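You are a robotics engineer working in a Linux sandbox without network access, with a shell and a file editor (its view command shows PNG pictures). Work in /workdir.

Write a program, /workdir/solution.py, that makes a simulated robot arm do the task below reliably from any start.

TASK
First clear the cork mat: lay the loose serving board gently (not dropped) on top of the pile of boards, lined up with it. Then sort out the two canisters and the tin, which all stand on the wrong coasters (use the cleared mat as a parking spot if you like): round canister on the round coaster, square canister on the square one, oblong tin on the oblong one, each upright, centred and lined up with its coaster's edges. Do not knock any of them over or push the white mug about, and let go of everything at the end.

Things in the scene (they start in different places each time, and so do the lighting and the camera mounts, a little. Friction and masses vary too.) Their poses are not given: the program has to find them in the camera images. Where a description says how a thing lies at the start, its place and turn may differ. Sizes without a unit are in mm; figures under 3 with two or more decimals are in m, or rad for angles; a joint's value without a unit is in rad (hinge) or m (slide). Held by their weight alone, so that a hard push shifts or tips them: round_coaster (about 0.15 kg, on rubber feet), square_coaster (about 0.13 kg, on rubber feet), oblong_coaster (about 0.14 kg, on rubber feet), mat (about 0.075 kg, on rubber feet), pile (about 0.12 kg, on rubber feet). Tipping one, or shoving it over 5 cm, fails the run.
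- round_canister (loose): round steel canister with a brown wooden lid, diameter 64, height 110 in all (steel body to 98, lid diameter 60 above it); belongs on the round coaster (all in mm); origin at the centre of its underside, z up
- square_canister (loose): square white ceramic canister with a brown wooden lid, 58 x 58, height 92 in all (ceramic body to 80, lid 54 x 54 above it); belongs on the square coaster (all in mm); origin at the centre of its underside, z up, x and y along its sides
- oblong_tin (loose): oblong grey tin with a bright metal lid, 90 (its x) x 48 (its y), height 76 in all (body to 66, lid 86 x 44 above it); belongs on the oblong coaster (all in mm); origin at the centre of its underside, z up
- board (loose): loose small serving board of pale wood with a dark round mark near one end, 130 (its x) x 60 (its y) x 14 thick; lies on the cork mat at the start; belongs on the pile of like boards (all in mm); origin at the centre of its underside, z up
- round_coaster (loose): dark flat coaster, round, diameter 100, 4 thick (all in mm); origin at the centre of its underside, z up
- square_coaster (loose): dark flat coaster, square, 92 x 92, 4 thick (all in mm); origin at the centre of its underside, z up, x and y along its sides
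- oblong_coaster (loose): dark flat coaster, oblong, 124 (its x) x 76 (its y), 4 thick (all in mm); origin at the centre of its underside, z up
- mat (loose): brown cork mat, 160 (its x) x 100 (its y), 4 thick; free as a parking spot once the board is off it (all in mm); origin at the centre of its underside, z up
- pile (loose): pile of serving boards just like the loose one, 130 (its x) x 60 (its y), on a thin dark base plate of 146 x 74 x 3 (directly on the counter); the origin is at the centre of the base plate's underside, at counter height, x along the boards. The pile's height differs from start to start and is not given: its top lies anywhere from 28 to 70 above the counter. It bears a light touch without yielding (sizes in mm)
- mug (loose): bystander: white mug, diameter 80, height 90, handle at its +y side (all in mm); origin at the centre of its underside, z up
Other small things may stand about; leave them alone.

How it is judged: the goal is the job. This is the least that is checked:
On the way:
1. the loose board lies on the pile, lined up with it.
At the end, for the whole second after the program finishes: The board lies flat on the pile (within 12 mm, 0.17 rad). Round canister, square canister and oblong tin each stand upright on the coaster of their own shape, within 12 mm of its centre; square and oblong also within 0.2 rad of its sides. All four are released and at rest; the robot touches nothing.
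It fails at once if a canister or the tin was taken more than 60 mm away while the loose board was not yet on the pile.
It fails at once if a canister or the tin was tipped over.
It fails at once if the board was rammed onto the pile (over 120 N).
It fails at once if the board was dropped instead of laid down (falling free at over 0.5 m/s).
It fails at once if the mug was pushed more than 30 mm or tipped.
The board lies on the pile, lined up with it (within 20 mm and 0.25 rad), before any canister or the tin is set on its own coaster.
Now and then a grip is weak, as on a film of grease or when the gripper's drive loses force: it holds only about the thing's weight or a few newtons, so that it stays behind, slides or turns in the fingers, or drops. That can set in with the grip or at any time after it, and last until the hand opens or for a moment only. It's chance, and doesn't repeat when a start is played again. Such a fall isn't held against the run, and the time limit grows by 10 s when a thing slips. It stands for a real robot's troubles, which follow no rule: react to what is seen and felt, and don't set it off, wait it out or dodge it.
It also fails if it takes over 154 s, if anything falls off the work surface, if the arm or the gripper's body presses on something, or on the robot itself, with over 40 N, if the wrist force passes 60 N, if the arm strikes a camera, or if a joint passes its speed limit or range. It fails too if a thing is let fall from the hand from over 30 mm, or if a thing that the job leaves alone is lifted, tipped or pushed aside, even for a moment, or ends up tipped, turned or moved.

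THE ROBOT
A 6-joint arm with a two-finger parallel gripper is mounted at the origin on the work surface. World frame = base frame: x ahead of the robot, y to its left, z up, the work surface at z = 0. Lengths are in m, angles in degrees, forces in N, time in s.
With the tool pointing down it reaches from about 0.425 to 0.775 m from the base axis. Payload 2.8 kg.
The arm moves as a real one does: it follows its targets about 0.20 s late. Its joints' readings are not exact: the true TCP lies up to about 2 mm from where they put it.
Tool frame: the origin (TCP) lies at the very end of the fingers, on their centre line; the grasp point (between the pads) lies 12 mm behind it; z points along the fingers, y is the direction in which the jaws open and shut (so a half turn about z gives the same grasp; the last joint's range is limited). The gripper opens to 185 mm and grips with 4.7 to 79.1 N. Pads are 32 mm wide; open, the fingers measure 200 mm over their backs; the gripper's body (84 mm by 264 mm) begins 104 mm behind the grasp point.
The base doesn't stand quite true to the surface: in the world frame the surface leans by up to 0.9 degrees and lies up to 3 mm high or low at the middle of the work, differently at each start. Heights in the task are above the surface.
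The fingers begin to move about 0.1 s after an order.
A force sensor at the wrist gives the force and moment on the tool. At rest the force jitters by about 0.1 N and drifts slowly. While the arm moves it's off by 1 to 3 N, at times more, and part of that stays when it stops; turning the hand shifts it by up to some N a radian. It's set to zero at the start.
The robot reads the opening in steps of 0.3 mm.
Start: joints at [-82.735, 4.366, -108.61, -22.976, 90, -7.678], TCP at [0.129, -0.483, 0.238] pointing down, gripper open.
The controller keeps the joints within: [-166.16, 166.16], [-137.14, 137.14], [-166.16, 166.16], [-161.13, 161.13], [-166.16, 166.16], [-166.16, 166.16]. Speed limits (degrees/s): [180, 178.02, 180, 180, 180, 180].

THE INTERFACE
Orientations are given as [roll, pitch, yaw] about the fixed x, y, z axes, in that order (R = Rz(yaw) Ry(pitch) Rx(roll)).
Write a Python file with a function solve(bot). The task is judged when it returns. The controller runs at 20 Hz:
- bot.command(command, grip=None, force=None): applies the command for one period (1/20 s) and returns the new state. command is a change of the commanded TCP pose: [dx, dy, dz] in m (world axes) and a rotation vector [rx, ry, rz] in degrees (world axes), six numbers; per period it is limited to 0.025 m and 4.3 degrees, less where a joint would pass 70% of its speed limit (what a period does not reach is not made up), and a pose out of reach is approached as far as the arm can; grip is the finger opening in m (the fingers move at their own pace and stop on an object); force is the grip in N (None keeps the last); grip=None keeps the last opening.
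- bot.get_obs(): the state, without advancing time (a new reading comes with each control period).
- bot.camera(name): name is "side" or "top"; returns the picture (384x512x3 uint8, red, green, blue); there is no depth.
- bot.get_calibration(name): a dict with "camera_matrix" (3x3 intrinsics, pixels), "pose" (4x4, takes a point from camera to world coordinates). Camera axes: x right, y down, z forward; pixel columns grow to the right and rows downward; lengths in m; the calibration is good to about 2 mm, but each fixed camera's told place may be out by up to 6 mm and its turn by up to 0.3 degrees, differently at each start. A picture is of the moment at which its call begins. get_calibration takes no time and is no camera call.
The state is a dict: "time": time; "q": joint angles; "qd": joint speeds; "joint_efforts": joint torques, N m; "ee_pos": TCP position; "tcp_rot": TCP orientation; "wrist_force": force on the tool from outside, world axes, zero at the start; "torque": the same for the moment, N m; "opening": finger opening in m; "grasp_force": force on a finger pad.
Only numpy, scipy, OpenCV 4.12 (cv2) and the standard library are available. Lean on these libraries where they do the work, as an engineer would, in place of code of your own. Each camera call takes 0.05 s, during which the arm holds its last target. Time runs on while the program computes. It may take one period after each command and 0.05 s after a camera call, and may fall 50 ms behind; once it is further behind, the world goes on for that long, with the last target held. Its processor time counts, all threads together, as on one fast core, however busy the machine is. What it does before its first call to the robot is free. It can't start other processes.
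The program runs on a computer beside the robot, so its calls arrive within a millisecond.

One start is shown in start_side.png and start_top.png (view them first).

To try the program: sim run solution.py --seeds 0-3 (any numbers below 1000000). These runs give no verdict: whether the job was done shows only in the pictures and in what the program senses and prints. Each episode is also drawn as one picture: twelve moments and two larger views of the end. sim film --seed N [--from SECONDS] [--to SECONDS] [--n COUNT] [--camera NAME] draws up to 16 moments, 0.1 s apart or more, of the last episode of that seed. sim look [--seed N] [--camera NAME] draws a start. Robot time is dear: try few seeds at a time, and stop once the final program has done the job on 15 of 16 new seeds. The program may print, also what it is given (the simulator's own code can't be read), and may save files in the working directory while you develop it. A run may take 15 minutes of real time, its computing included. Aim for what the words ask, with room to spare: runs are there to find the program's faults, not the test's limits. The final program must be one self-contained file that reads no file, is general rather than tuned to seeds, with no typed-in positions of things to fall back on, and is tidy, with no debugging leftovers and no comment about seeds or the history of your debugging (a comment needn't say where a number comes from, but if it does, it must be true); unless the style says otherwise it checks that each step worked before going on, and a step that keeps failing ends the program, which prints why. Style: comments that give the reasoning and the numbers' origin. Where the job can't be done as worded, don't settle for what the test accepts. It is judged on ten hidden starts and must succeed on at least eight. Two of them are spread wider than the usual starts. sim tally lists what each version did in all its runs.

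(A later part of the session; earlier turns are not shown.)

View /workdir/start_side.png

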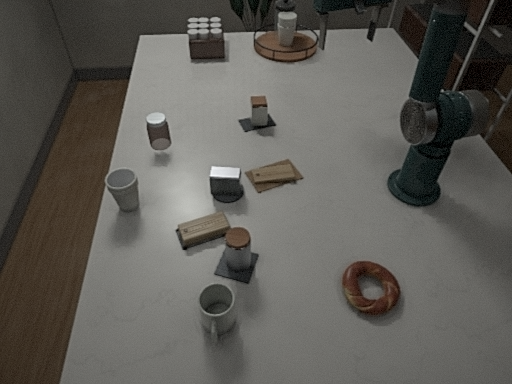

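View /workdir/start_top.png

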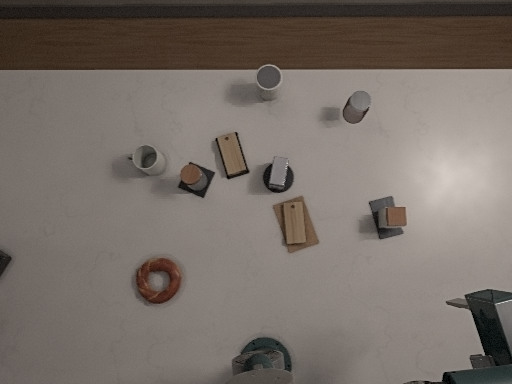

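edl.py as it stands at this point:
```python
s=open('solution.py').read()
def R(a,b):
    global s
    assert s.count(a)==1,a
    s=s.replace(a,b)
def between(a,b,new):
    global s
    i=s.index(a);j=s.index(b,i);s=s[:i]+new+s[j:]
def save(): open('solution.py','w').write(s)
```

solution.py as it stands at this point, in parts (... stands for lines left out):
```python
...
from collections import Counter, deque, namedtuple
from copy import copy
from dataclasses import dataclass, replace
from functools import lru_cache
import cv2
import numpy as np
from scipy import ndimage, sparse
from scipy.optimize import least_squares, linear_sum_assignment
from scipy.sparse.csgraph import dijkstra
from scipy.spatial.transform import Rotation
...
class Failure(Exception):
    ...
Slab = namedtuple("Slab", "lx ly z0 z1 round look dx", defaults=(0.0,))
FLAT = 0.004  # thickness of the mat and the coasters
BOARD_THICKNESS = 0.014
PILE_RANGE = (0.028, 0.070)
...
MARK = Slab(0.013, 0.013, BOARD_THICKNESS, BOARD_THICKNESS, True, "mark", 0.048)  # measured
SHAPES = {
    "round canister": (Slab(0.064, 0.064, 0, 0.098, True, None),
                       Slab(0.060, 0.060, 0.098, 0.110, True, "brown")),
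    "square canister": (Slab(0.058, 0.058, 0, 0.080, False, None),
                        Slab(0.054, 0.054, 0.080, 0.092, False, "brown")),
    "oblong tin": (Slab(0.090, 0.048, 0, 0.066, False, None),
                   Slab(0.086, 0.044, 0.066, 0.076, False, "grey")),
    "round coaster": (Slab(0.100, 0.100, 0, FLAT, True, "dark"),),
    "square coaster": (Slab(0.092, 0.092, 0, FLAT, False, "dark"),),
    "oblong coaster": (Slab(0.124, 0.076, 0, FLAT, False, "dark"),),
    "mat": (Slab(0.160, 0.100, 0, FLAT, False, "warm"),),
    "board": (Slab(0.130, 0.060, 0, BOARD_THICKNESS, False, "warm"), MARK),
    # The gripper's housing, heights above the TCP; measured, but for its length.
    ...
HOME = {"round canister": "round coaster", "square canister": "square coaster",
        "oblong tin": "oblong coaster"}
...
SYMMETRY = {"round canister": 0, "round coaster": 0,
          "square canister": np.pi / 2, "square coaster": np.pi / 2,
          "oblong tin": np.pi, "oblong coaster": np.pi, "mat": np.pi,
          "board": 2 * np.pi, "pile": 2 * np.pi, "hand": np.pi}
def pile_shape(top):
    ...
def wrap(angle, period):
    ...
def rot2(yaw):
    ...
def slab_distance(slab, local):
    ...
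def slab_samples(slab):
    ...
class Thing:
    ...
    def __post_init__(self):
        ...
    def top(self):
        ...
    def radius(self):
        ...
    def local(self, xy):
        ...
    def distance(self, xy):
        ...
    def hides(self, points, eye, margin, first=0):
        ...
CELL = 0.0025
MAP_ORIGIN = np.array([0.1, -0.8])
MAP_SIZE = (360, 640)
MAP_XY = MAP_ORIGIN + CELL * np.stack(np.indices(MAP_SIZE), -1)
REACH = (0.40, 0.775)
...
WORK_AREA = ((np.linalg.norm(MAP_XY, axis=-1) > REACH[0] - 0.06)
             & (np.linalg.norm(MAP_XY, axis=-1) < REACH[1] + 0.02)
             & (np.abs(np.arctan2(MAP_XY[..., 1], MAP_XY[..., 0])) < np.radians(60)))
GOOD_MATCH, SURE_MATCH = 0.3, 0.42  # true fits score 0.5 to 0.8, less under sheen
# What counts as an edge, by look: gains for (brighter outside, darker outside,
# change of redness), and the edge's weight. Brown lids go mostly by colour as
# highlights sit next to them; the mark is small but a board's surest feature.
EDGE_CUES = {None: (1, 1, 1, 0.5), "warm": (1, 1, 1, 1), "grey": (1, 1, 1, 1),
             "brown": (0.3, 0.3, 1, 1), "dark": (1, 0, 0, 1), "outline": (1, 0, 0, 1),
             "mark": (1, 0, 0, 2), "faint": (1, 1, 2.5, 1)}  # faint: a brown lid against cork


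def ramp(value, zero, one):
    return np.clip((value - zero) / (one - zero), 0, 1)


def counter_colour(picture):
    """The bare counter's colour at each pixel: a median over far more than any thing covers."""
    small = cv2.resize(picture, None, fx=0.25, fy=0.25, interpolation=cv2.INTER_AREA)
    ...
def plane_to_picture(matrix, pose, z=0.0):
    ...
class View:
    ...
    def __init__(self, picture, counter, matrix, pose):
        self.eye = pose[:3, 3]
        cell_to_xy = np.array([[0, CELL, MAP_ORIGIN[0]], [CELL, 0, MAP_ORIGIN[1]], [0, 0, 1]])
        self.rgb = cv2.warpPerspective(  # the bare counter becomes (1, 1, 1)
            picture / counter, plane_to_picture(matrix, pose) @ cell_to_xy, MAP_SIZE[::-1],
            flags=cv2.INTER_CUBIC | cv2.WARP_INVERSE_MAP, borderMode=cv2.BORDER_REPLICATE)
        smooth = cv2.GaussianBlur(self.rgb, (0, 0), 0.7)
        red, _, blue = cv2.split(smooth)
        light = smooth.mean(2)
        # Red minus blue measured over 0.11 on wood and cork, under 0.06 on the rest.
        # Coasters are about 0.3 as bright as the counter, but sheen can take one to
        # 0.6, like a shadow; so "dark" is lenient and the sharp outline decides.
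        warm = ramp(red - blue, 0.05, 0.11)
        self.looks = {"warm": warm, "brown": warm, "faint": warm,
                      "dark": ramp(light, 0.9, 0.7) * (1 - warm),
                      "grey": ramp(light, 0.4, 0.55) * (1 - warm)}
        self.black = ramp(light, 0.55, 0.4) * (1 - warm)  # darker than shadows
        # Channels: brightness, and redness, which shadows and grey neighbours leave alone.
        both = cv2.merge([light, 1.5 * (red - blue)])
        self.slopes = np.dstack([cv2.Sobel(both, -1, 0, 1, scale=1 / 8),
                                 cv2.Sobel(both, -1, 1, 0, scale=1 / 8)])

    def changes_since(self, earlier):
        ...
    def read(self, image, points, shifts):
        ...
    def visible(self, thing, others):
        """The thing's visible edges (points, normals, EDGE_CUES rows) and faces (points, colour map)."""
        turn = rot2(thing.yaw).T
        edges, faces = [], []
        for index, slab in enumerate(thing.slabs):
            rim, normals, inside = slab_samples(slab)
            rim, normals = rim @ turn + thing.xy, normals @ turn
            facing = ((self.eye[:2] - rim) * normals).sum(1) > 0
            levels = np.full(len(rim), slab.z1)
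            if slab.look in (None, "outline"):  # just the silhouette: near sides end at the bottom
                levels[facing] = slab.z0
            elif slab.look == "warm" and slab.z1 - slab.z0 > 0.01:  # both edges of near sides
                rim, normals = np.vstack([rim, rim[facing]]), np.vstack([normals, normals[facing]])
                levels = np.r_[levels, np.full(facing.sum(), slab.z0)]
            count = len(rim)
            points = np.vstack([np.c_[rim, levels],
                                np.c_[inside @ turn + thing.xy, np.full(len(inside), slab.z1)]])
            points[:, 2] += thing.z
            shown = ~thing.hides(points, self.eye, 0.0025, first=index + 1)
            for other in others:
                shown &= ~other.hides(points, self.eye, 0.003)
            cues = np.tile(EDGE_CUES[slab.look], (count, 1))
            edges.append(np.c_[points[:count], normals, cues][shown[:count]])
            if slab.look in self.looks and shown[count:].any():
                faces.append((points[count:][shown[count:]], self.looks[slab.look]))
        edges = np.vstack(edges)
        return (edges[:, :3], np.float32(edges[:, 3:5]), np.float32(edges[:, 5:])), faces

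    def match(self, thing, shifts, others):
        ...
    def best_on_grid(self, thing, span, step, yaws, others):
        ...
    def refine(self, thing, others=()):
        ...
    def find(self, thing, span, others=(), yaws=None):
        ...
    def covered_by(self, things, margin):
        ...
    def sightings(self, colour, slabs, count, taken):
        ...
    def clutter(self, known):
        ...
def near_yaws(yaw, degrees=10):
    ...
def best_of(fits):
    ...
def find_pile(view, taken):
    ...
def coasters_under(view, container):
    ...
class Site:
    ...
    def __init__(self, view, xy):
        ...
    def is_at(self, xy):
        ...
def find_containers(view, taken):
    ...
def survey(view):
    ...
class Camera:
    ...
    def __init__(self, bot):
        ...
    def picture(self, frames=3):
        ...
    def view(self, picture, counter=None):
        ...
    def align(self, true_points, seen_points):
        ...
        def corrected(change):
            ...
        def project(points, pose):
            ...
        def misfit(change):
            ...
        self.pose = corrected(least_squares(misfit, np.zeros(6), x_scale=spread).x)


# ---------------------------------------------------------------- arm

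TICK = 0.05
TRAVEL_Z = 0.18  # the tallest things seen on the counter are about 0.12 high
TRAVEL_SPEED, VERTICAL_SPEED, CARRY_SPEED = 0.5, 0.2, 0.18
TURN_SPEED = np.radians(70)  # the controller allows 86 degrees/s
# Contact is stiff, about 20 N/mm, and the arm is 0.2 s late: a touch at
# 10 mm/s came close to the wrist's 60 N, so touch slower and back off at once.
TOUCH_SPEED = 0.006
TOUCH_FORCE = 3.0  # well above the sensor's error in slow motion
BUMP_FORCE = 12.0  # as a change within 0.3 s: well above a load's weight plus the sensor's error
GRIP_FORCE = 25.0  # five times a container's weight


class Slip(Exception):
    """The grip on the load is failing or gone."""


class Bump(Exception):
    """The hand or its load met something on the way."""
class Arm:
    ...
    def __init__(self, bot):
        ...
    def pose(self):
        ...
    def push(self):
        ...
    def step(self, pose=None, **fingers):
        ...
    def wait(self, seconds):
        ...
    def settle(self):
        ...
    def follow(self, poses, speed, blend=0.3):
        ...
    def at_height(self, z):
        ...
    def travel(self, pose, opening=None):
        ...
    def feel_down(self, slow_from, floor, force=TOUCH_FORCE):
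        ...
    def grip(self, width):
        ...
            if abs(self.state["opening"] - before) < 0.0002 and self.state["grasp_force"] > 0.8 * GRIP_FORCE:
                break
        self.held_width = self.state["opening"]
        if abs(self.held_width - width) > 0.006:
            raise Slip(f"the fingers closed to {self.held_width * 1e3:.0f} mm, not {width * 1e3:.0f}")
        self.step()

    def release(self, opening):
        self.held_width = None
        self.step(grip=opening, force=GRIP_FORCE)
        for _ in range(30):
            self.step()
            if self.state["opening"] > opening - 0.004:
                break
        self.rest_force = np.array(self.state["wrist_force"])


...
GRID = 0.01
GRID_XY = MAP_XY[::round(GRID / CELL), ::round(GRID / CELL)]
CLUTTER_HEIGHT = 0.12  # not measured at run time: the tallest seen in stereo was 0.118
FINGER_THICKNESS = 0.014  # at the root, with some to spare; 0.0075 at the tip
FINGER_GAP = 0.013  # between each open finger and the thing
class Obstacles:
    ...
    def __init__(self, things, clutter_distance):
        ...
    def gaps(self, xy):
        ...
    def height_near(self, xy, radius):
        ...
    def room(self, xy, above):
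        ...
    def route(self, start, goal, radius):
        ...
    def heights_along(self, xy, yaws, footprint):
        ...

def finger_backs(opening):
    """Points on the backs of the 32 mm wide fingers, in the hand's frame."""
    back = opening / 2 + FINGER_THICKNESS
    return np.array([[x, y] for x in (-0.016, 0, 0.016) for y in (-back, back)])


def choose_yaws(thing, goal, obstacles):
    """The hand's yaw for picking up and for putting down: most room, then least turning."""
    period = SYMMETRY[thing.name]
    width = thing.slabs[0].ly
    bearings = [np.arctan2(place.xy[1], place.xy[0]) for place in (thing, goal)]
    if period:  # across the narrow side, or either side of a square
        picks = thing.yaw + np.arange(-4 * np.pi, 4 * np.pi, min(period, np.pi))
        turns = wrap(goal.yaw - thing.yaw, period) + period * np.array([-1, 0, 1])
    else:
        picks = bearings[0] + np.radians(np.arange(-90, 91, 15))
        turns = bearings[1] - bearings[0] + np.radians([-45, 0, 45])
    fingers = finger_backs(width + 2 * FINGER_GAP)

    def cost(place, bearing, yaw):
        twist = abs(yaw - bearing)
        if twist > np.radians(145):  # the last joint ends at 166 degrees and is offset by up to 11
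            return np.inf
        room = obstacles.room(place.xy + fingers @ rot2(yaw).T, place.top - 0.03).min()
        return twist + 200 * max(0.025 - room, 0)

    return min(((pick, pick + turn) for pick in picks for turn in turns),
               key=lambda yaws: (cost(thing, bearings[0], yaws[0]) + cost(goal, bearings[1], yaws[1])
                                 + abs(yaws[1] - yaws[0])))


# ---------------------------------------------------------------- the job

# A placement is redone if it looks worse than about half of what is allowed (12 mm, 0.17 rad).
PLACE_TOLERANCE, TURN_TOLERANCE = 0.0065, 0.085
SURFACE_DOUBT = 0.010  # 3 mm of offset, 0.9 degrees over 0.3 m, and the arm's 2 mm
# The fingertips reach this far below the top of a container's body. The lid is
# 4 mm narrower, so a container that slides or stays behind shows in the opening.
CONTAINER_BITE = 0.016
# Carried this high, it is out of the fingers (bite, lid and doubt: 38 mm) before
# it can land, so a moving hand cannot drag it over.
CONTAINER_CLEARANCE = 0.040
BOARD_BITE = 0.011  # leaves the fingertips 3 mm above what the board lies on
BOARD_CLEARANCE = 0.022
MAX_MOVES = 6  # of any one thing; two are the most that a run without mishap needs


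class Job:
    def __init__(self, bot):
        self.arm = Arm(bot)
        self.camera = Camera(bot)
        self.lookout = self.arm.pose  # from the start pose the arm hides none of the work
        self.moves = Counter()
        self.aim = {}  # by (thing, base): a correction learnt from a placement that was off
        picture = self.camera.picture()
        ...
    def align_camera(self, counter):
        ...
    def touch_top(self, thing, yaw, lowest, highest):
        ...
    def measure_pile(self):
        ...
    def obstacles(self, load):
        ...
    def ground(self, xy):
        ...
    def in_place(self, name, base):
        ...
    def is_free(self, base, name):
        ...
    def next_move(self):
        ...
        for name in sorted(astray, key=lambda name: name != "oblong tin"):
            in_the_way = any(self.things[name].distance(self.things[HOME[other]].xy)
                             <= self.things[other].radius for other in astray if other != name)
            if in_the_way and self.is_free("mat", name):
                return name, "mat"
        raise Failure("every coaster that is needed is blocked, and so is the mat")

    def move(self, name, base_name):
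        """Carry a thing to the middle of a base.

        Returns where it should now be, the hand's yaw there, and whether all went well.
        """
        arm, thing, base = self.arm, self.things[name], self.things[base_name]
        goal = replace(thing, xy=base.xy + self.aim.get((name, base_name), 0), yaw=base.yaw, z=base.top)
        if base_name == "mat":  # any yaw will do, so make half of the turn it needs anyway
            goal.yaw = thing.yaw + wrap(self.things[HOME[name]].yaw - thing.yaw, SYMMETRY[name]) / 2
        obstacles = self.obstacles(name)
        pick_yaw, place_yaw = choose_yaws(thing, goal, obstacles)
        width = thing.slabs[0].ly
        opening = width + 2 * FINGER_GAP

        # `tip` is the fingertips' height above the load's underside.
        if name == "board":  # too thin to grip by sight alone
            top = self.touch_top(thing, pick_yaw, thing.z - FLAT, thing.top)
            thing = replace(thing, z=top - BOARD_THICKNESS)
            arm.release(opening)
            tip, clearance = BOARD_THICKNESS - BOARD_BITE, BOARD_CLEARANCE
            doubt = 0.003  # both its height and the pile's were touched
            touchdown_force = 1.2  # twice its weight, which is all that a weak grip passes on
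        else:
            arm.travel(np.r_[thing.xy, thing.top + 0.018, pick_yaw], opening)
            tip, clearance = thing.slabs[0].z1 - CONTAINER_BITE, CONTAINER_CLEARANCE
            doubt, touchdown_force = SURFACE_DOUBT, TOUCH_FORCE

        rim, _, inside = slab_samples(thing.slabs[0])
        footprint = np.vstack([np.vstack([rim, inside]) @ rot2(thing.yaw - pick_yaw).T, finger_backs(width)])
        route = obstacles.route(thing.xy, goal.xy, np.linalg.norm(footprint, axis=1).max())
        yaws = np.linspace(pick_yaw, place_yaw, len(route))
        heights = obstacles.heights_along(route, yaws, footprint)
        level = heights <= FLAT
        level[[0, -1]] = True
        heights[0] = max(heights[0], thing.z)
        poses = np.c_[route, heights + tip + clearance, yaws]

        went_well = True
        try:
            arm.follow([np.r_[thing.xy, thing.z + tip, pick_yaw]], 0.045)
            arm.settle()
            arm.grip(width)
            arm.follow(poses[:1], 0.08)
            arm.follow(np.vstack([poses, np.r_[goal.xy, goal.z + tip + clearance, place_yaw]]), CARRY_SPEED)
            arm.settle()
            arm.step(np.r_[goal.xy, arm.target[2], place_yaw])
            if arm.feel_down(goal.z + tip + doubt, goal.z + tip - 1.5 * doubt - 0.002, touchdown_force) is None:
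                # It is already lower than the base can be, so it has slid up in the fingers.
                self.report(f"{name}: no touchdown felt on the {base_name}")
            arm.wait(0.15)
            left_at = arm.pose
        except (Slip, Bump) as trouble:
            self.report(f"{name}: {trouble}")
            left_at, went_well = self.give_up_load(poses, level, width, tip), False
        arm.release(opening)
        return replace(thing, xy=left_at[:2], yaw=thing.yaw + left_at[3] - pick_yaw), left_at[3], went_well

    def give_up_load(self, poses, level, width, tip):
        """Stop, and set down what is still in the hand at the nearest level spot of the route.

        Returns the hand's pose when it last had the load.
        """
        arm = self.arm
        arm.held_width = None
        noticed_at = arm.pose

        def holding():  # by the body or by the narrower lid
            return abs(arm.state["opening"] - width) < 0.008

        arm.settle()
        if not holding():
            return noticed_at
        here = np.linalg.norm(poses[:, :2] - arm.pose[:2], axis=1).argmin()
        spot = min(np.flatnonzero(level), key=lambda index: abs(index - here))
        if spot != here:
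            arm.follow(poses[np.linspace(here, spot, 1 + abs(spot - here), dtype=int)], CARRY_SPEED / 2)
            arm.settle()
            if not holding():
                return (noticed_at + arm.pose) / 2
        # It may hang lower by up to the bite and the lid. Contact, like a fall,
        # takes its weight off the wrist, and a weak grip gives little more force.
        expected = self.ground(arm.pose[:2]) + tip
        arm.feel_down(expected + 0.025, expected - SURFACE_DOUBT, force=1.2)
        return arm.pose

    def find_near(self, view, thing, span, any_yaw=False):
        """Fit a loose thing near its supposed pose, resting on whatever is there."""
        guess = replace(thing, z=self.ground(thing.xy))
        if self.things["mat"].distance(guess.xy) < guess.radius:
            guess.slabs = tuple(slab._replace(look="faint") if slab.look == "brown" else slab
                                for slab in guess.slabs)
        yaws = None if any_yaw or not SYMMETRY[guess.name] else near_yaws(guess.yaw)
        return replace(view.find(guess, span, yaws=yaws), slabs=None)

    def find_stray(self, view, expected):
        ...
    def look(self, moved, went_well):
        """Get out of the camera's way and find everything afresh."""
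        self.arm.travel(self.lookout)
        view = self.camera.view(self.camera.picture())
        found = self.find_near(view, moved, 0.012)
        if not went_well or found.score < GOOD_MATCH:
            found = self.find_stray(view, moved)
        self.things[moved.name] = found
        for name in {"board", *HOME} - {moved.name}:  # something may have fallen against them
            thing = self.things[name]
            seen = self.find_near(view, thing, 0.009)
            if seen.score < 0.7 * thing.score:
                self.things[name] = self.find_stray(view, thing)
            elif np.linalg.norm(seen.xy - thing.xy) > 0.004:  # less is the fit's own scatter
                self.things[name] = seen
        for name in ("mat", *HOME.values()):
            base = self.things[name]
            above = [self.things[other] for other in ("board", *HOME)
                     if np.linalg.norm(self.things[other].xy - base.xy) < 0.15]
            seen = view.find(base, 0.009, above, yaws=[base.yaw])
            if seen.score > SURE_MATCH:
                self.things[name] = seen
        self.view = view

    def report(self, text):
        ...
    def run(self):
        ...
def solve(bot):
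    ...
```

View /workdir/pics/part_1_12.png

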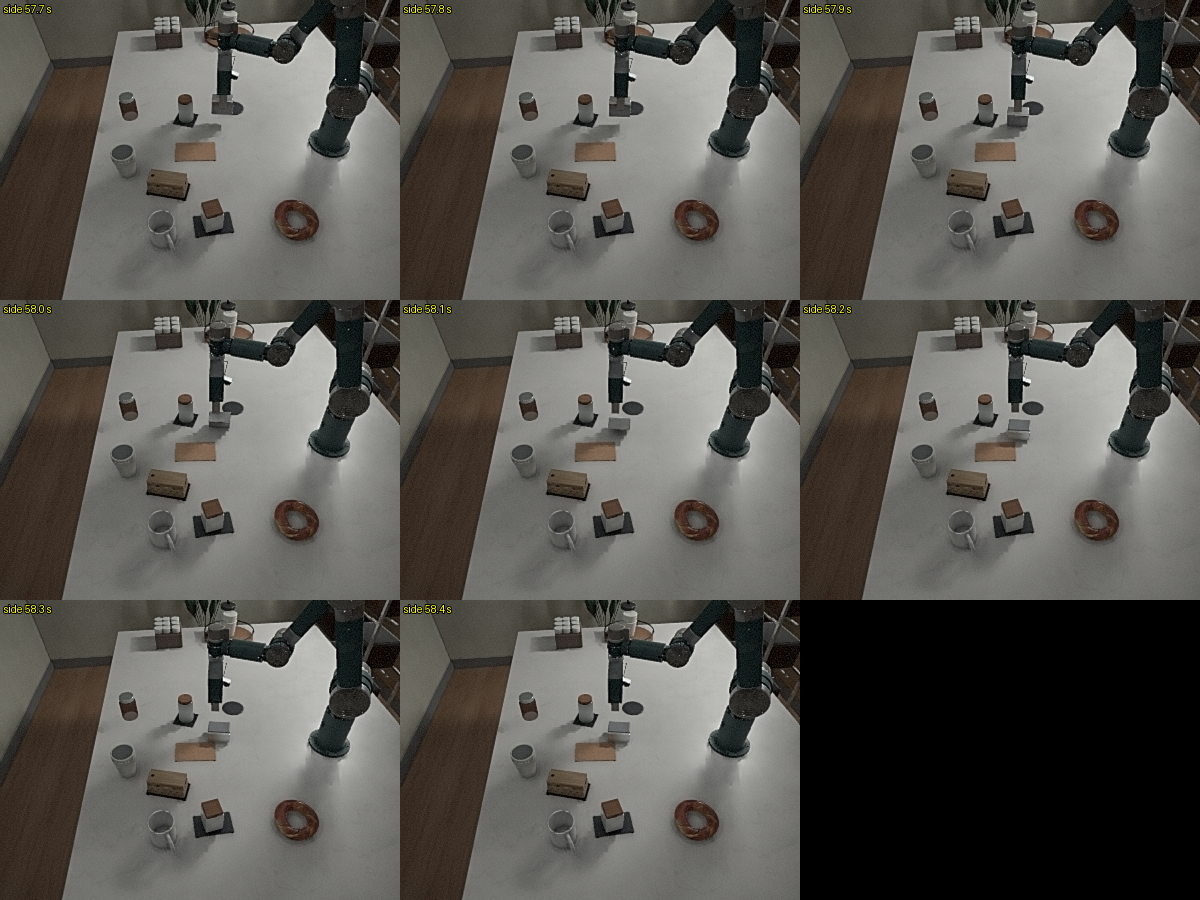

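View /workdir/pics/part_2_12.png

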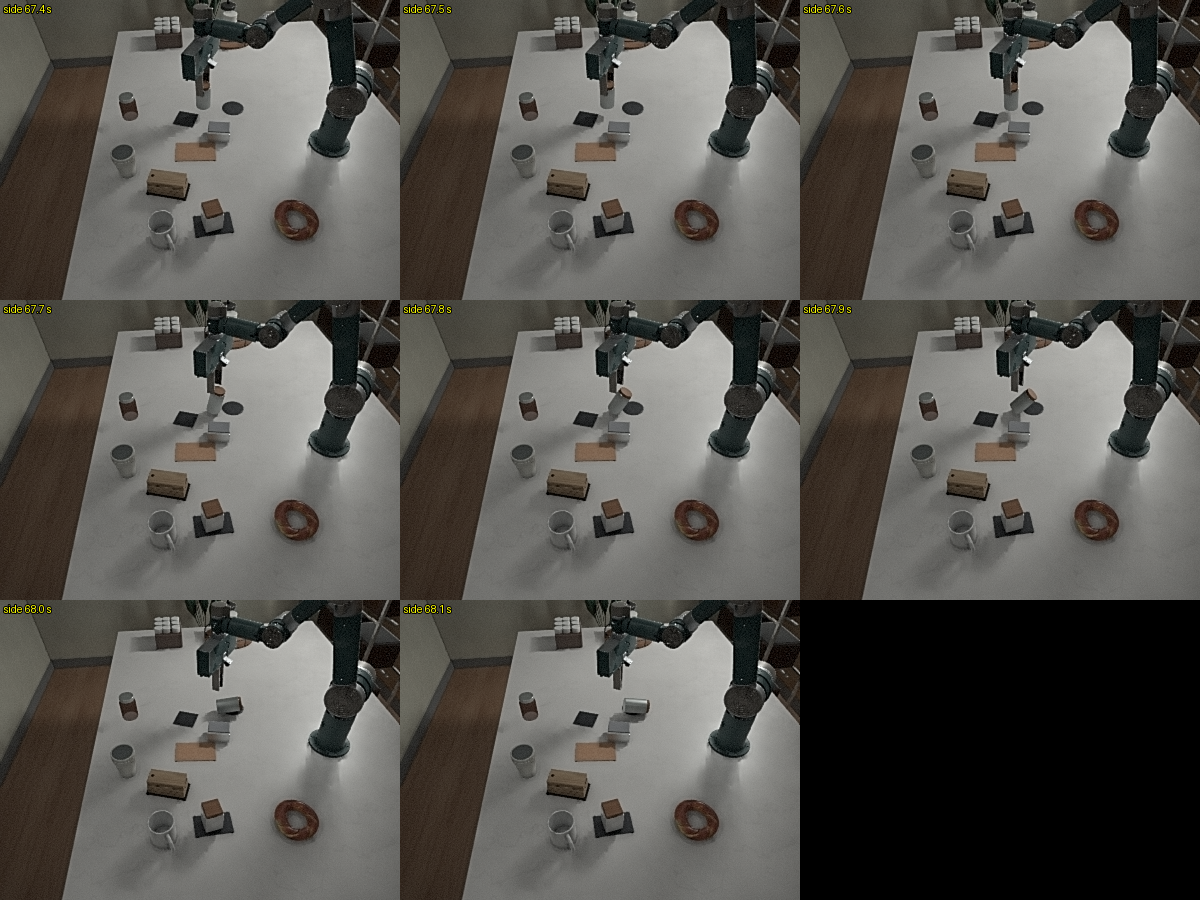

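```bash
cd /workdir; cat > ed.py <<'E'
from edl import *
R('TRAVEL_SPEED, VERTICAL_SPEED, CARRY_SPEED = 0.5, 0.2, 0.18','TRAVEL_SPEED, VERTICAL_SPEED = 0.5, 0.2')
R('''GRIP_FORCE = 25.0  # five times a container's weight
''','''GRIP_FORCE = 25.0  # five times a container's weight
LOOSE_FORCE = 5.0  # about the gripper's least; holds a board but lets it swivel
''')
between('def choose_yaws','# ---------------------------------------------------------------- the job','''def choose_grasp(thing, goal, obstacles):
    """(Width gripped, hand's yaw at pick-up, at put-down): most room first, then least turning."""
    base, symmetry = thing.slabs[0], SYMMETRY[thing.name]
    bearings = [np.arctan2(place.xy[1], place.xy[0]) for place in (thing, goal)]
    if symmetry:
        grasps = [(base.lx if quarter % 2 else base.ly, thing.yaw + quarter * np.pi / 2)
                  for quarter in range(-8, 9)]
        turns = wrap(goal.yaw - thing.yaw, symmetry) + symmetry * np.array([-1, 0, 1])
    else:
        grasps = [(base.ly, bearings[0] + np.radians(degrees)) for degrees in range(-90, 91, 15)]
        turns = bearings[1] - bearings[0] + np.radians([-45, 0, 45])

    def awkwardness(place, bearing, width, yaw):
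        twist = abs(yaw - bearing)
        if twist > np.radians(145):  # the last joint ends at 166 degrees and is offset by up to 11
            return np.inf
        fingers = place.xy + finger_backs(width + 2 * FINGER_GAP) @ rot2(yaw).T
        room = obstacles.room(fingers, place.z + FLAT + 0.001).min()
        return twist + 300 * max(0.02 - room, 0)

    def cost(choice):
        width, pick, put = choice
        return (awkwardness(thing, bearings[0], width, pick) + awkwardness(goal, bearings[1], width, put)
                + abs(put - pick) + 4 * (width > base.ly))  # lengthwise only if the sides are blocked

    return min(((width, pick, pick + turn) for width, pick in grasps for turn in turns), key=cost)


''')
between('# The fingertips reach this far','MAX_MOVES =','''
# bite: how far the fingertips reach below the top of the body; clearance and speed: of
# the carry; doubt: about the height at which it will touch down; touchdown: the force for that.
Handling = namedtuple("Handling", "bite clearance speed doubt touchdown")
# The lid is 4 mm narrower than the body, so with a shallow bite a container that
# slides or stays behind shows in the opening. The clearance lets it leave the
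# fingers (bite and lid) before it lands, so the hand cannot drag it over. It is
# carried slowly because at 0.18 m/s a dropped one topples as it lands.
CONTAINER = Handling(bite=0.016, clearance=0.034, speed=0.09, doubt=SURFACE_DOUBT, touchdown=TOUCH_FORCE)
# The board's bite keeps the fingertips 3 mm above what it lies on. Its height and the
# pile's are touched. Twice its weight is all the force that a weak grip passes on.
BOARD = Handling(bite=0.011, clearance=0.022, speed=0.18, doubt=0.003, touchdown=1.2)

# A planned carry. tip: the fingertips' height above the load's underside;
# poses: the hand's way; level: where along it the load could be put down.
Carry = namedtuple("Carry", "thing goal how width tip poses level")
''')
between('    def move(self','    def find_near','''    def move(self, name, base_name):
        """Carry a thing to the middle of a base.

        Returns where it should now be, the hand's yaw there, and whether all went well.
        """
        arm, thing, base = self.arm, self.things[name], self.things[base_name]
        goal = replace(thing, xy=base.xy + self.aim.get((name, base_name), 0), yaw=base.yaw, z=base.top)
        if base_name == "mat":  # any yaw will do, so make half of the turn it needs anyway
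            goal.yaw = thing.yaw + wrap(self.things[HOME[name]].yaw - thing.yaw, SYMMETRY[name]) / 2
        obstacles = self.obstacles(name)
        width, pick_yaw, put_yaw = choose_grasp(thing, goal, obstacles)
        opening = width + 2 * FINGER_GAP
        if name == "board":
            thing, how = self.feel_board(pick_yaw)
            arm.release(opening)
        else:
            how = CONTAINER
            arm.travel(np.r_[thing.xy, thing.top + 0.018, pick_yaw], opening)
        carry = plan_carry(thing, goal, how, width, pick_yaw, put_yaw, obstacles)
        try:
            arm.follow([np.r_[thing.xy, thing.z + carry.tip, pick_yaw]], 0.045)
            arm.settle()
            arm.grip(width)
            arm.follow(carry.poses[:1], 0.08)
            arm.follow(carry.poses, how.speed)
            self.put_down(carry)
            left_at, went_well = arm.pose, True
        except (Slip, Bump) as trouble:
            self.report(f"{name}: {trouble}")
            left_at, went_well = self.give_up_load(carry), False
        arm.release(opening)
        return replace(thing, xy=left_at[:2], yaw=thing.yaw + left_at[3] - pick_yaw), left_at[3], went_well

    def feel_board(self, yaw):
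        """Touch the board, which is too thin to grip by sight alone. Returns it and its handling."""
        board, pile = self.things["board"], self.things["pile"]
        # After a fall it may lean on the pile, with one end far below its middle.
        rim = slab_samples(board.slabs[0])[0] @ rot2(board.yaw).T + board.xy
        highest = pile.top + BOARD_THICKNESS if pile.distance(rim).min() < 0 else board.top
        z = self.touch_top(board, yaw, BOARD_THICKNESS, highest) - BOARD_THICKNESS
        sag = z - board.z
        if sag < SURFACE_DOUBT:
            return replace(board, z=z), BOARD
        return replace(board, z=z), BOARD._replace(clearance=BOARD.clearance + sag + SURFACE_DOUBT,
                                                   touchdown=TOUCH_FORCE)

    def put_down(self, carry):
        arm, how = self.arm, carry.how
        arm.settle()
        arm.step(carry.poses[-1])
        if how.clearance > BOARD.clearance and carry.thing.name == "board":
            arm.loosen()  # it is held askew, and must swing level as it touches down
        expected = carry.goal.z + carry.tip
        if arm.feel_down(expected + how.doubt, expected - 1.5 * how.doubt - 0.002, how.touchdown) is None:
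            # The hand is lower than the base can be, so the load is down and sliding in the fingers.
            self.report(f"{carry.thing.name}: no touchdown felt")
        arm.wait(0.15)

    def give_up_load(self, carry):
        """Stop, and put down what is still in the hand at the nearest level spot of the way.

        Returns the hand's pose when it last had the load.
        """
        arm, poses = self.arm, carry.poses
        arm.held_width = None
        noticed_at = arm.pose

        def holding():  # by the body or by the narrower lid
            return abs(arm.state["opening"] - carry.width) < 0.008

        arm.settle()
        grasped_at = np.r_[carry.thing.xy, carry.thing.z + carry.tip]
        if not holding() or np.linalg.norm(arm.pose[:3] - grasped_at) < 0.003:
            return noticed_at  # it has fallen, or was never lifted
        gaps = np.linalg.norm(poses[:, :2] - arm.pose[:2], axis=1)
        here, last = gaps.argmin(), len(poses) - 1
        spot = last if gaps[last] < 0.03 else min(np.flatnonzero(carry.level), key=lambda i: abs(i - here))
        if spot != here or spot == last:
            arm.follow(poses[np.linspace(here, spot, 1 + abs(spot - here), dtype=int)], CONTAINER.speed)
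            arm.settle()
            if not holding():
                return (noticed_at + arm.pose) / 2
        # It may hang lower than it was gripped, and a weak grip passes on little force.
        expected = self.ground(arm.pose[:2]) + carry.tip
        arm.feel_down(expected + carry.how.bite + 0.002, expected - SURFACE_DOUBT, BOARD.touchdown)
        return arm.pose

''')
R('''class Job:
''','''def plan_carry(thing, goal, how, width, pick_yaw, put_yaw, obstacles):
    rim, _, inside = slab_samples(thing.slabs[0])
    footprint = np.vstack([np.vstack([rim, inside]) @ rot2(thing.yaw - pick_yaw).T, finger_backs(width)])
    route = obstacles.route(thing.xy, goal.xy, np.linalg.norm(footprint, axis=1).max())
    yaws = np.linspace(pick_yaw, put_yaw, len(route))
    heights = obstacles.heights_along(route, yaws, footprint)
    heights[0] = max(heights[0], thing.z)
    tip = thing.slabs[0].z1 - how.bite
    poses = np.vstack([np.c_[route, heights, yaws], np.r_[goal.xy, goal.z, put_yaw]])
    level = poses[:, 2] <= FLAT
    level[[0, -1]] = True
    return Carry(thing, goal, how, width, tip, poses + [0, 0, tip + how.clearance, 0], level)


class Job:
''')
R('''    def release(self, opening):''','''    def loosen(self):
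        self.held_width = None
        self.step(force=LOOSE_FORCE)

    def release(self, opening):''')
R('''        self.view = view

''','''        # Little of the pile shows under the board, so believe only a clearly better fit.
        pile, above = self.things["pile"], [self.things["board"]]
        seen = view.find(pile, 0.021, above, yaws=near_yaws(pile.yaw))
        if seen.score > max(SURE_MATCH, view.match(pile, np.zeros((1, 2)), above)[0] + 0.15):
            self.things["pile"] = seen
        self.view = view

''')
save()
E
python3 ed.py; sed -i 's/>.09:/>.07:/' inject.py
(cat solution.py devtail.py inject.py; echo "MODE='drop';WIDTHS=(64,48,58)") > devd.py
(cat solution.py devtail.py inject.py | sed 's/>.07:/>.09:/'; echo "MODE='drop';WIDTHS=(60,)") > devb.py
sim run devd.py --seeds 12; sim run devb.py --seeds 11
```

```text
seed 12: ran (144.18 s, 2.78 s of it while the program computed)
  peaks (forces smoothed over 0.04 s; joint_speed as a share of its limit): {'wrist_N': 8.3, 'joint_speed': 0.33}
  printed:
      hand [-1.   4.5 -1.   2.5 -0.2  2.5]
      t=14.6 touch pile est 56.0 got 47.5
      t=19.8 touch board est 18.0 got 20.1
      route len 0.20 maxz 0.048
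    22.8 s: board: the grip lost its force
      score 0.57 seen-hand [ 1.5 -0.3]
    29.0 s: board seen 147.1 mm and 0.37 rad off the pile
      t=35.0 touch board est 18.0 got 20.2
      route len 0.15 maxz 0.048
      score 0.51 seen-hand [-1.2 -5.5]
    45.2 s: board seen 7.1 mm and 0.06 rad off the pile
      t=51.3 touch board est 61.5 got 61.2
      route len 0.01 maxz 0.048
      score 0.61 seen-hand [0.  0.3]
    60.7 s: board seen 6.3 mm and -0.07 rad off the pile
      route len 0.32 maxz 0.004
      INJECT 48 66.9833 [ 390.  -210.2   87.9]
    67.1 s: oblong tin: the grip lost its force
      score 0.35 seen-hand [ 2.3 13.2]
    70.4 s: oblong tin seen 222.5 mm and -0.05 rad off the mat
      route len 0.27 maxz 0.004
      INJECT 64 76.8083 [ 519.9 -278.5  119.7]
    77.0 s: round canister: the grip lost its force
      score 0.57 seen-hand [-7.8 -2.3]
    80.0 s: round canister seen 159.1 mm and 0.00 rad off the round coaster
      route len 0.18 maxz 0.004
      score 0.55 seen-hand [ 1.2 -1.2]
    93.5 s: round canister seen 1.7 mm and 0.00 rad off the round coaster
      route len 0.57 maxz 0.004
      INJECT 58 100.9083 [472.2 254.  101.7]
    101.1 s: square canister: the grip lost its force
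      score 0.57 seen-hand [-13.3   7. ]
    105.1 s: square canister seen 478.2 mm and 0.42 rad off the square coaster
      route len 0.50 maxz 0.004
      score 0.58 seen-hand [-0.2  0.3]
    122.9 s: square canister seen 1.0 mm and -0.00 rad off the square coaster
      route len 0.53 maxz 0.004
      score 0.61 seen-hand [ 0.2 -0.3]
    142.6 s: oblong tin seen 1.0 mm and 0.00 rad off the oblong coaster
    done: all four things were seen in place
    /workdir/logs/22181151165.pkl
seed 12 drawn, picture: /workdir/pics/film_69_12.png
1 run
seed 11: ran (130.82 s, 2.12 s of it while the program computed)
  peaks (forces smoothed over 0.04 s; joint_speed as a share of its limit): {'wrist_N': 9.67, 'joint_speed': 0.34}
  printed:
      hand [-4.8  1.  -5.8  0.8 -6.   1. ]
      t=17.4 touch pile est 42.0 got 35.9
      t=23.2 touch board est 18.0 got 17.6
      route len 0.22 maxz 0.036
      INJECT 60 26.7917 [ 558.4 -270.2   61.2]
    26.9 s: board: the grip lost its force
      score 0.56 seen-hand [ 4.2 -5.8]
    30.6 s: board seen 99.5 mm and 0.14 rad off the pile
      t=37.8 touch board est 14.0 got 43.5
      route len 0.10 maxz 0.036
      score 0.63 seen-hand [ 1.5 -1.8]
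    47.5 s: board seen 6.5 mm and 0.01 rad off the pile
      t=53.2 touch board est 49.9 got 49.5
      route len 0.01 maxz 0.036
    56.5 s: board: the grip lost its force
      score 0.67 seen-hand [ 0.5 -1. ]
    62.9 s: board seen 0.6 mm and 0.01 rad off the pile
      route len 0.19 maxz 0.004
      score 0.57 seen-hand [ 1.  -0.3]
    77.2 s: oblong tin seen 1.9 mm and -0.45 rad off the mat
      route len 0.47 maxz 0.004
      score 0.58 seen-hand [ 1.5 -0.3]
    95.0 s: round canister seen 2.4 mm and 0.00 rad off the round coaster
      route len 0.36 maxz 0.004
      score 0.59 seen-hand [-1.  -3.5]
    112.9 s: square canister seen 2.8 mm and 0.02 rad off the square coaster
      route len 0.30 maxz 0.004
      score 0.73 seen-hand [ 0.  -2.5]
    129.4 s: oblong tin seen 2.2 mm and -0.01 rad off the oblong coaster
    done: all four things were seen in place
    /workdir/logs/22435710848.pkl
seed 11 drawn, picture: /workdir/pics/film_70_11.png
1 run
```

```bash
cd /workdir; cat > t9.py <<'E'
import sys,glob,pickle,numpy as np,cv2,solution as S,looks,vis
ims=[]
for fn in ['logs/22181151165.pkl','logs/22435710848.pkl','logs/19778638803.pkl','logs/19366809767.pkl']:
    for t,name,T,v,exp in looks.events(fn):
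        if (name=='board' and T['board'].z>.02) or (name=='oblong tin' and T[name].z==0):
            R=34;Z=6
            ims.append(vis.crop(S,v,vis.draw(S,v,[T[name]]+([T['pile']] if name=='board' else []),Z=Z),exp,Z,R));ims.append(vis.crop(S,v,vis.draw(S,v,[],Z=Z),exp,Z,R))
ims+=[ims[0]*0]*(-len(ims)%4)
cv2.imwrite('pics/z.png',np.vstack([np.hstack(ims[i:i+4]) for i in range(0,len(ims),4)]))
E
python3 t9.py
```

View /workdir/pics/z.png

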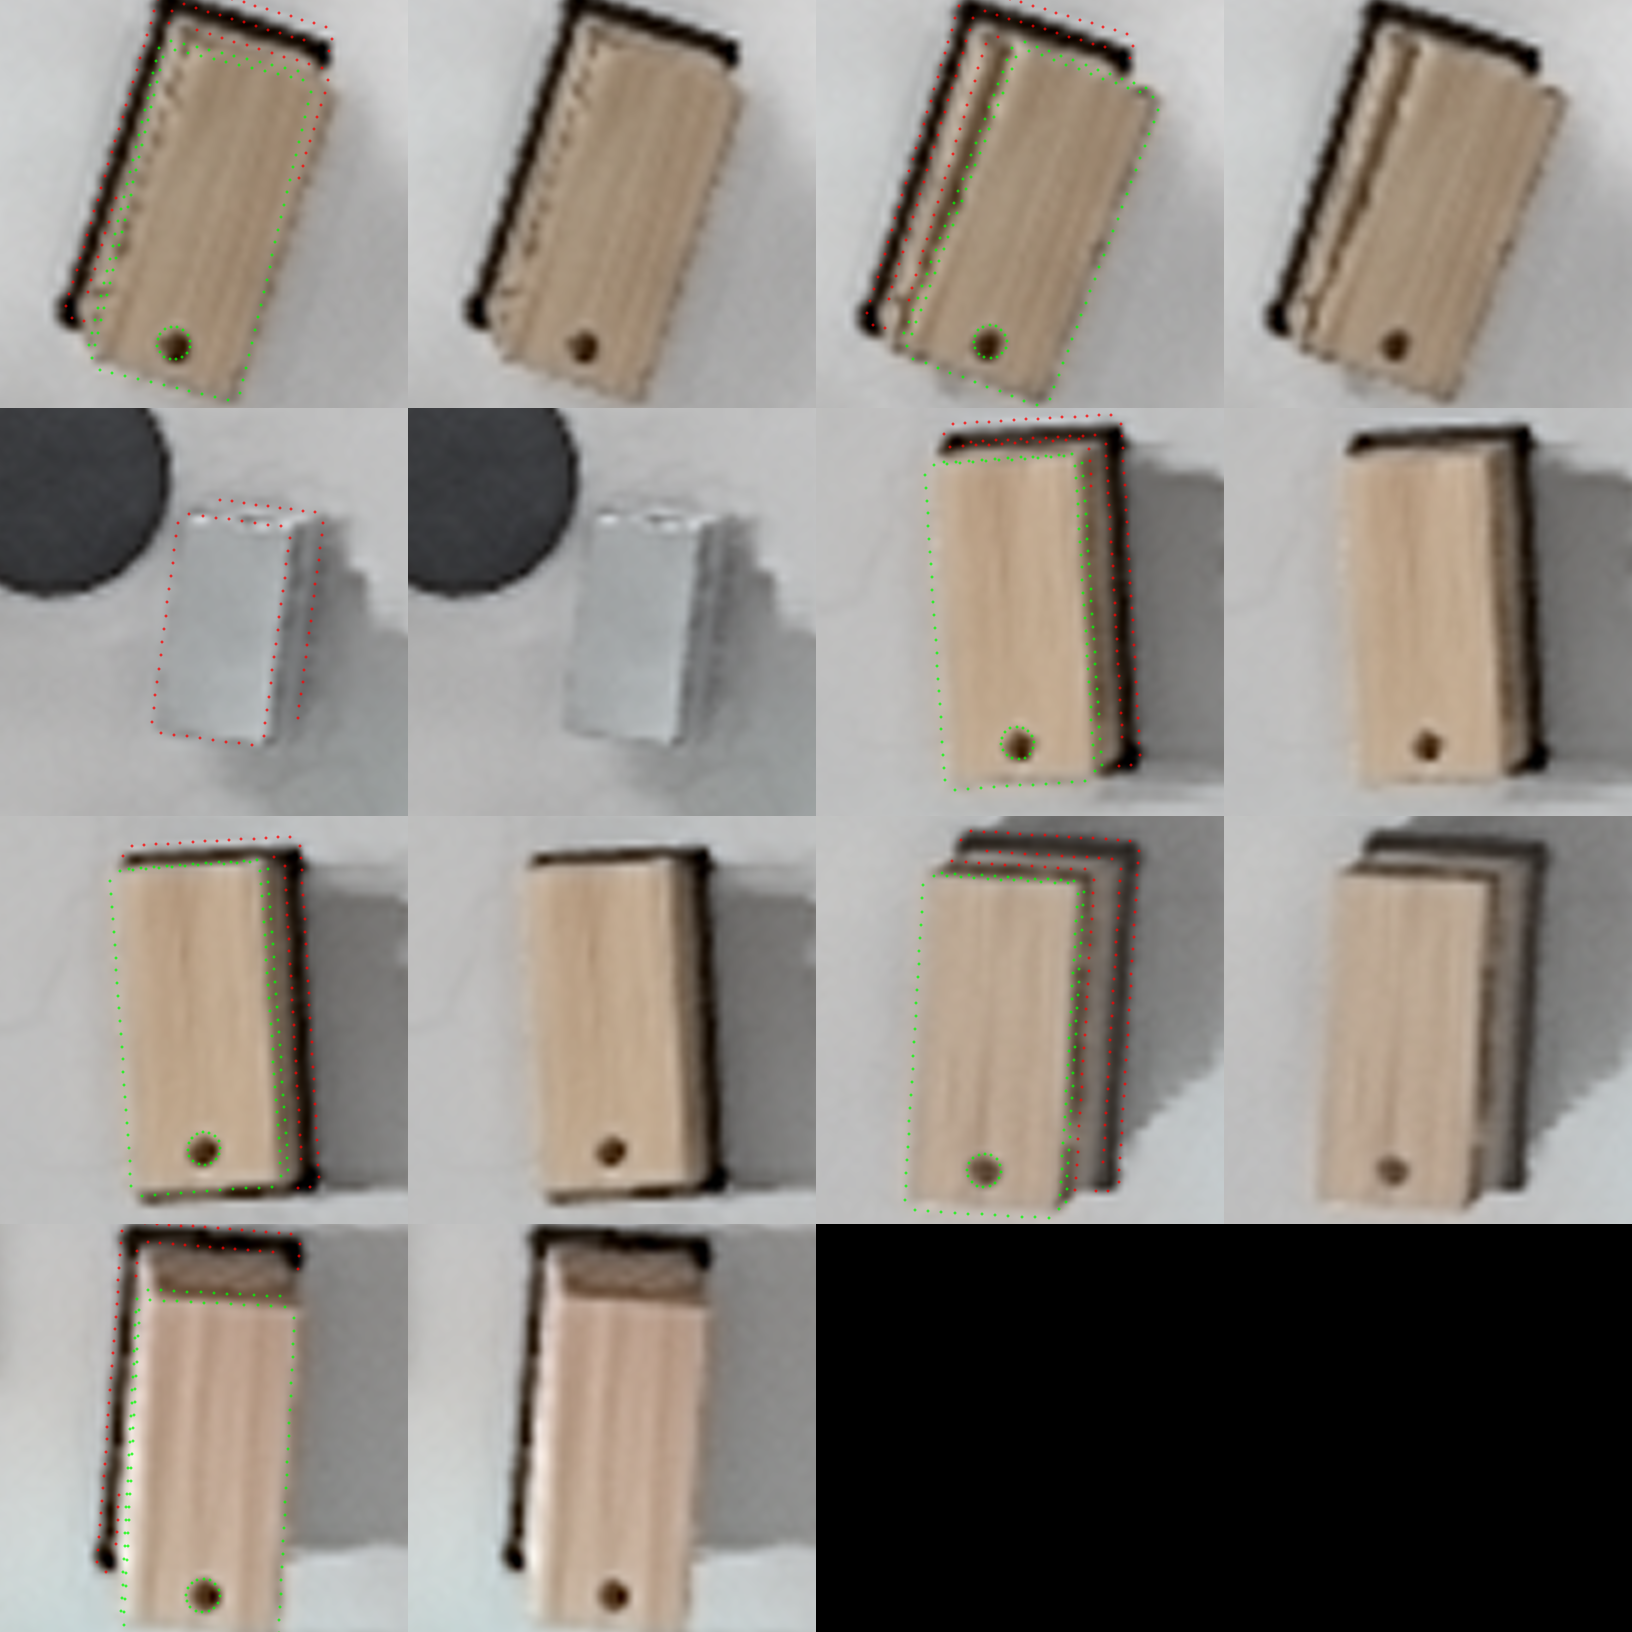

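```bash
cd /workdir; cat > ed.py <<'E'
from edl import *
R('''            elif slab.look == "warm" and slab.z1''','''            elif slab.look == "stacked":  # near edges merge with those of the boards below
                rim, normals, levels = rim[~facing], normals[~facing], levels[~facing]
            elif slab.look == "warm" and slab.z1''')
R('"faint": warm,','"faint": warm, "stacked": warm,')
between('EDGE_CUES = {','\n\ndef ramp','''EDGE_CUES = {None: (1, 1, 1, 0.5), "warm": (1, 1, 1, 1), "grey": (1, 1, 1, 1),
             "brown": (0.3, 0.3, 1, 1), "dark": (1, 0, 0, 1), "outline": (1, 0, 0, 1),
             "mark": (1, 0, 0, 2),
             "faint": (1, 1, 2.5, 1),  # a brown lid against cork
             "stacked": (0.3, 0.3, 1, 1)}  # a board on the pile
''')
save()
E
python3 ed.py; cat > t10.py <<'E'
import sys,glob,pickle,numpy as np,cv2,solution as S,looks
from dataclasses import replace
np.set_printoptions(precision=1,suppress=True,linewidth=200)
for fn in sorted(glob.glob('logs/*.pkl')):
    for t,name,T,v,exp in looks.events(fn):
        if name=='board' and T['board'].z>.02:
            p=T['pile'];g=replace(exp,z=p.top);B=S.SHAPES['board']
            o=[]
            for look in('warm','stacked'):
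                f=v.find(replace(g,slabs=(B[0]._replace(look=look),B[1])),.012,yaws=S.near_yaws(g.yaw));o.append('%s %.2f s%.2f'%((f.xy-exp.xy)*1e3,f.yaw-exp.yaw,f.score))
            d=pickle.load(open(fn,'rb'));I=np.mean([q for _,_,q in d['pics'][:3]],0,dtype=np.float32);v0=S.View(I,S.counter_colour(I),d['cal']['camera_matrix'],d['ev'][0][3])
            top=v0.find(replace(g,xy=p.xy,yaw=p.yaw,z=p.top-.014,slabs=(B[0]._replace(look='stacked'),B[1])),.009,yaws=S.near_yaws(p.yaw,5))
            base=v0.find(replace(p,slabs=p.slabs[:1]),.009,[replace(p,slabs=p.slabs[1:2])],yaws=S.near_yaws(p.yaw,5))
            print(fn[5:10],p.xy.round(2)*100,*o,'| top',(top.xy-p.xy)*1e3,'%.2f'%(top.yaw-p.yaw),'base',(base.xy-p.xy)*1e3,'%.2f s%.2f'%(base.yaw-p.yaw,base.score))
            break
E
python3 t10.py
```

```text
18896 [ 64. -12.] [1. 0.] 0.01 s0.62 [ 0.8 -2.5] 0.06 s0.63 | top [ 1.5 -3. ] 0.05 base [-4.   0.8] -0.01 s0.71
18987 [68.  8.] [-0.5 -4.8] 0.03 s0.67 [-0.8 -1. ] -0.01 s0.64 | top [0.8 0. ] -0.01 base [-3.3  1. ] -0.01 s0.72
19366 [68.  8.] [-1.8 -4.5] 0.02 s0.66 [-2. -1.] -0.01 s0.63 | top [ 0.8 -0.3] -0.01 base [-3.3  1. ] -0.01 s0.72
19387 [ 37. -23.] [ 0.8 -1.8] 0.01 s0.63 [2. 0.] -0.01 s0.61 | top [0.7 0. ] -0.01 base [-3.7  4.3] 0.04 s0.58
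19388 [ 64. -12.] [0.5 0.3] 0.00 s0.62 [ 0.5 -2.5] 0.06 s0.62 | top [ 1.5 -3. ] 0.05 base [-4.   0.8] -0.01 s0.71
19397 [46. 11.] [ 1.2 -4.3] 0.01 s0.72 [ 2. -2.] -0.01 s0.63 | top [0.8 1.3] 0.01 base [-3.5  2.8] 0.00 s0.74
19778 [ 48. -24.] [ 3.5 -3.3] 0.01 s0.63 [ 3.5 -2. ] -0.01 s0.59 | top [1.5 0.3] -0.01 base [-2.7  0. ] -0.01 s0.66
19784 [67. 15.] [ 1.8 -3. ] 0.01 s0.67 [2.  0.8] -0.04 s0.61 | top [1.2 3. ] -0.03 base [-4.   1.3] 0.01 s0.63
19787 [36. 27.] [ 0.7 -3.7] 0.00 s0.67 [ 2.2 -1. ] -0.01 s0.63 | top [2.3 1.3] -0.07 base [-0.2  2.5] -0.04 s0.83
19814 [51. 11.] [-2.7 -3.3] -0.00 s0.68 [-2.8  0. ] -0.06 s0.64 | top [0.2 2.8] -0.05 base [-3.  -0.5] 0.00 s0.69
19956 [43. -9.] [0.  1.5] -0.01 s0.72 [ 2.5 -0.8] 0.03 s0.62 | top [ 2.7 -2.5] 0.05 base [-4.7 -1. ] -0.01 s0.63
19966 [66. 21.] [ 3. -2.] 0.00 s0.66 [2.8 1.3] -0.05 s0.62 | top [1.5 3. ] -0.06 base [-5.2 -0.5] 0.00 s0.59
21593 [45. -2.] [0.5 0.8] -0.01 s0.75 [ 2.7 -1.3] 0.03 s0.64 | top [ 3.  -1.3] 0.06 base [-3.5 -2. ] 0.00 s0.56
21757 [65. 15.] [ 1.  -1.3] 0.06 s0.61 [3.  1.8] 0.01 s0.63 | top [ 1.  -1.3] 0.00 base [-4.  1.] 0.00 s0.71
22181 [65. 15.] [-1.2 -5.5] 0.08 s0.51 [ 1.7 -0.3] 0.00 s0.62 | top [ 5.5 -2.5] -0.02 base [ 3.3 -6. ] -0.02 s0.62
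22435 [ 43. -27.] [ 1.5 -1.8] 0.01 s0.63 [3.  0.5] -0.01 s0.63 | top [5.8 0.2] -0.01 base [0. 0.] 0.00 s0.65
```

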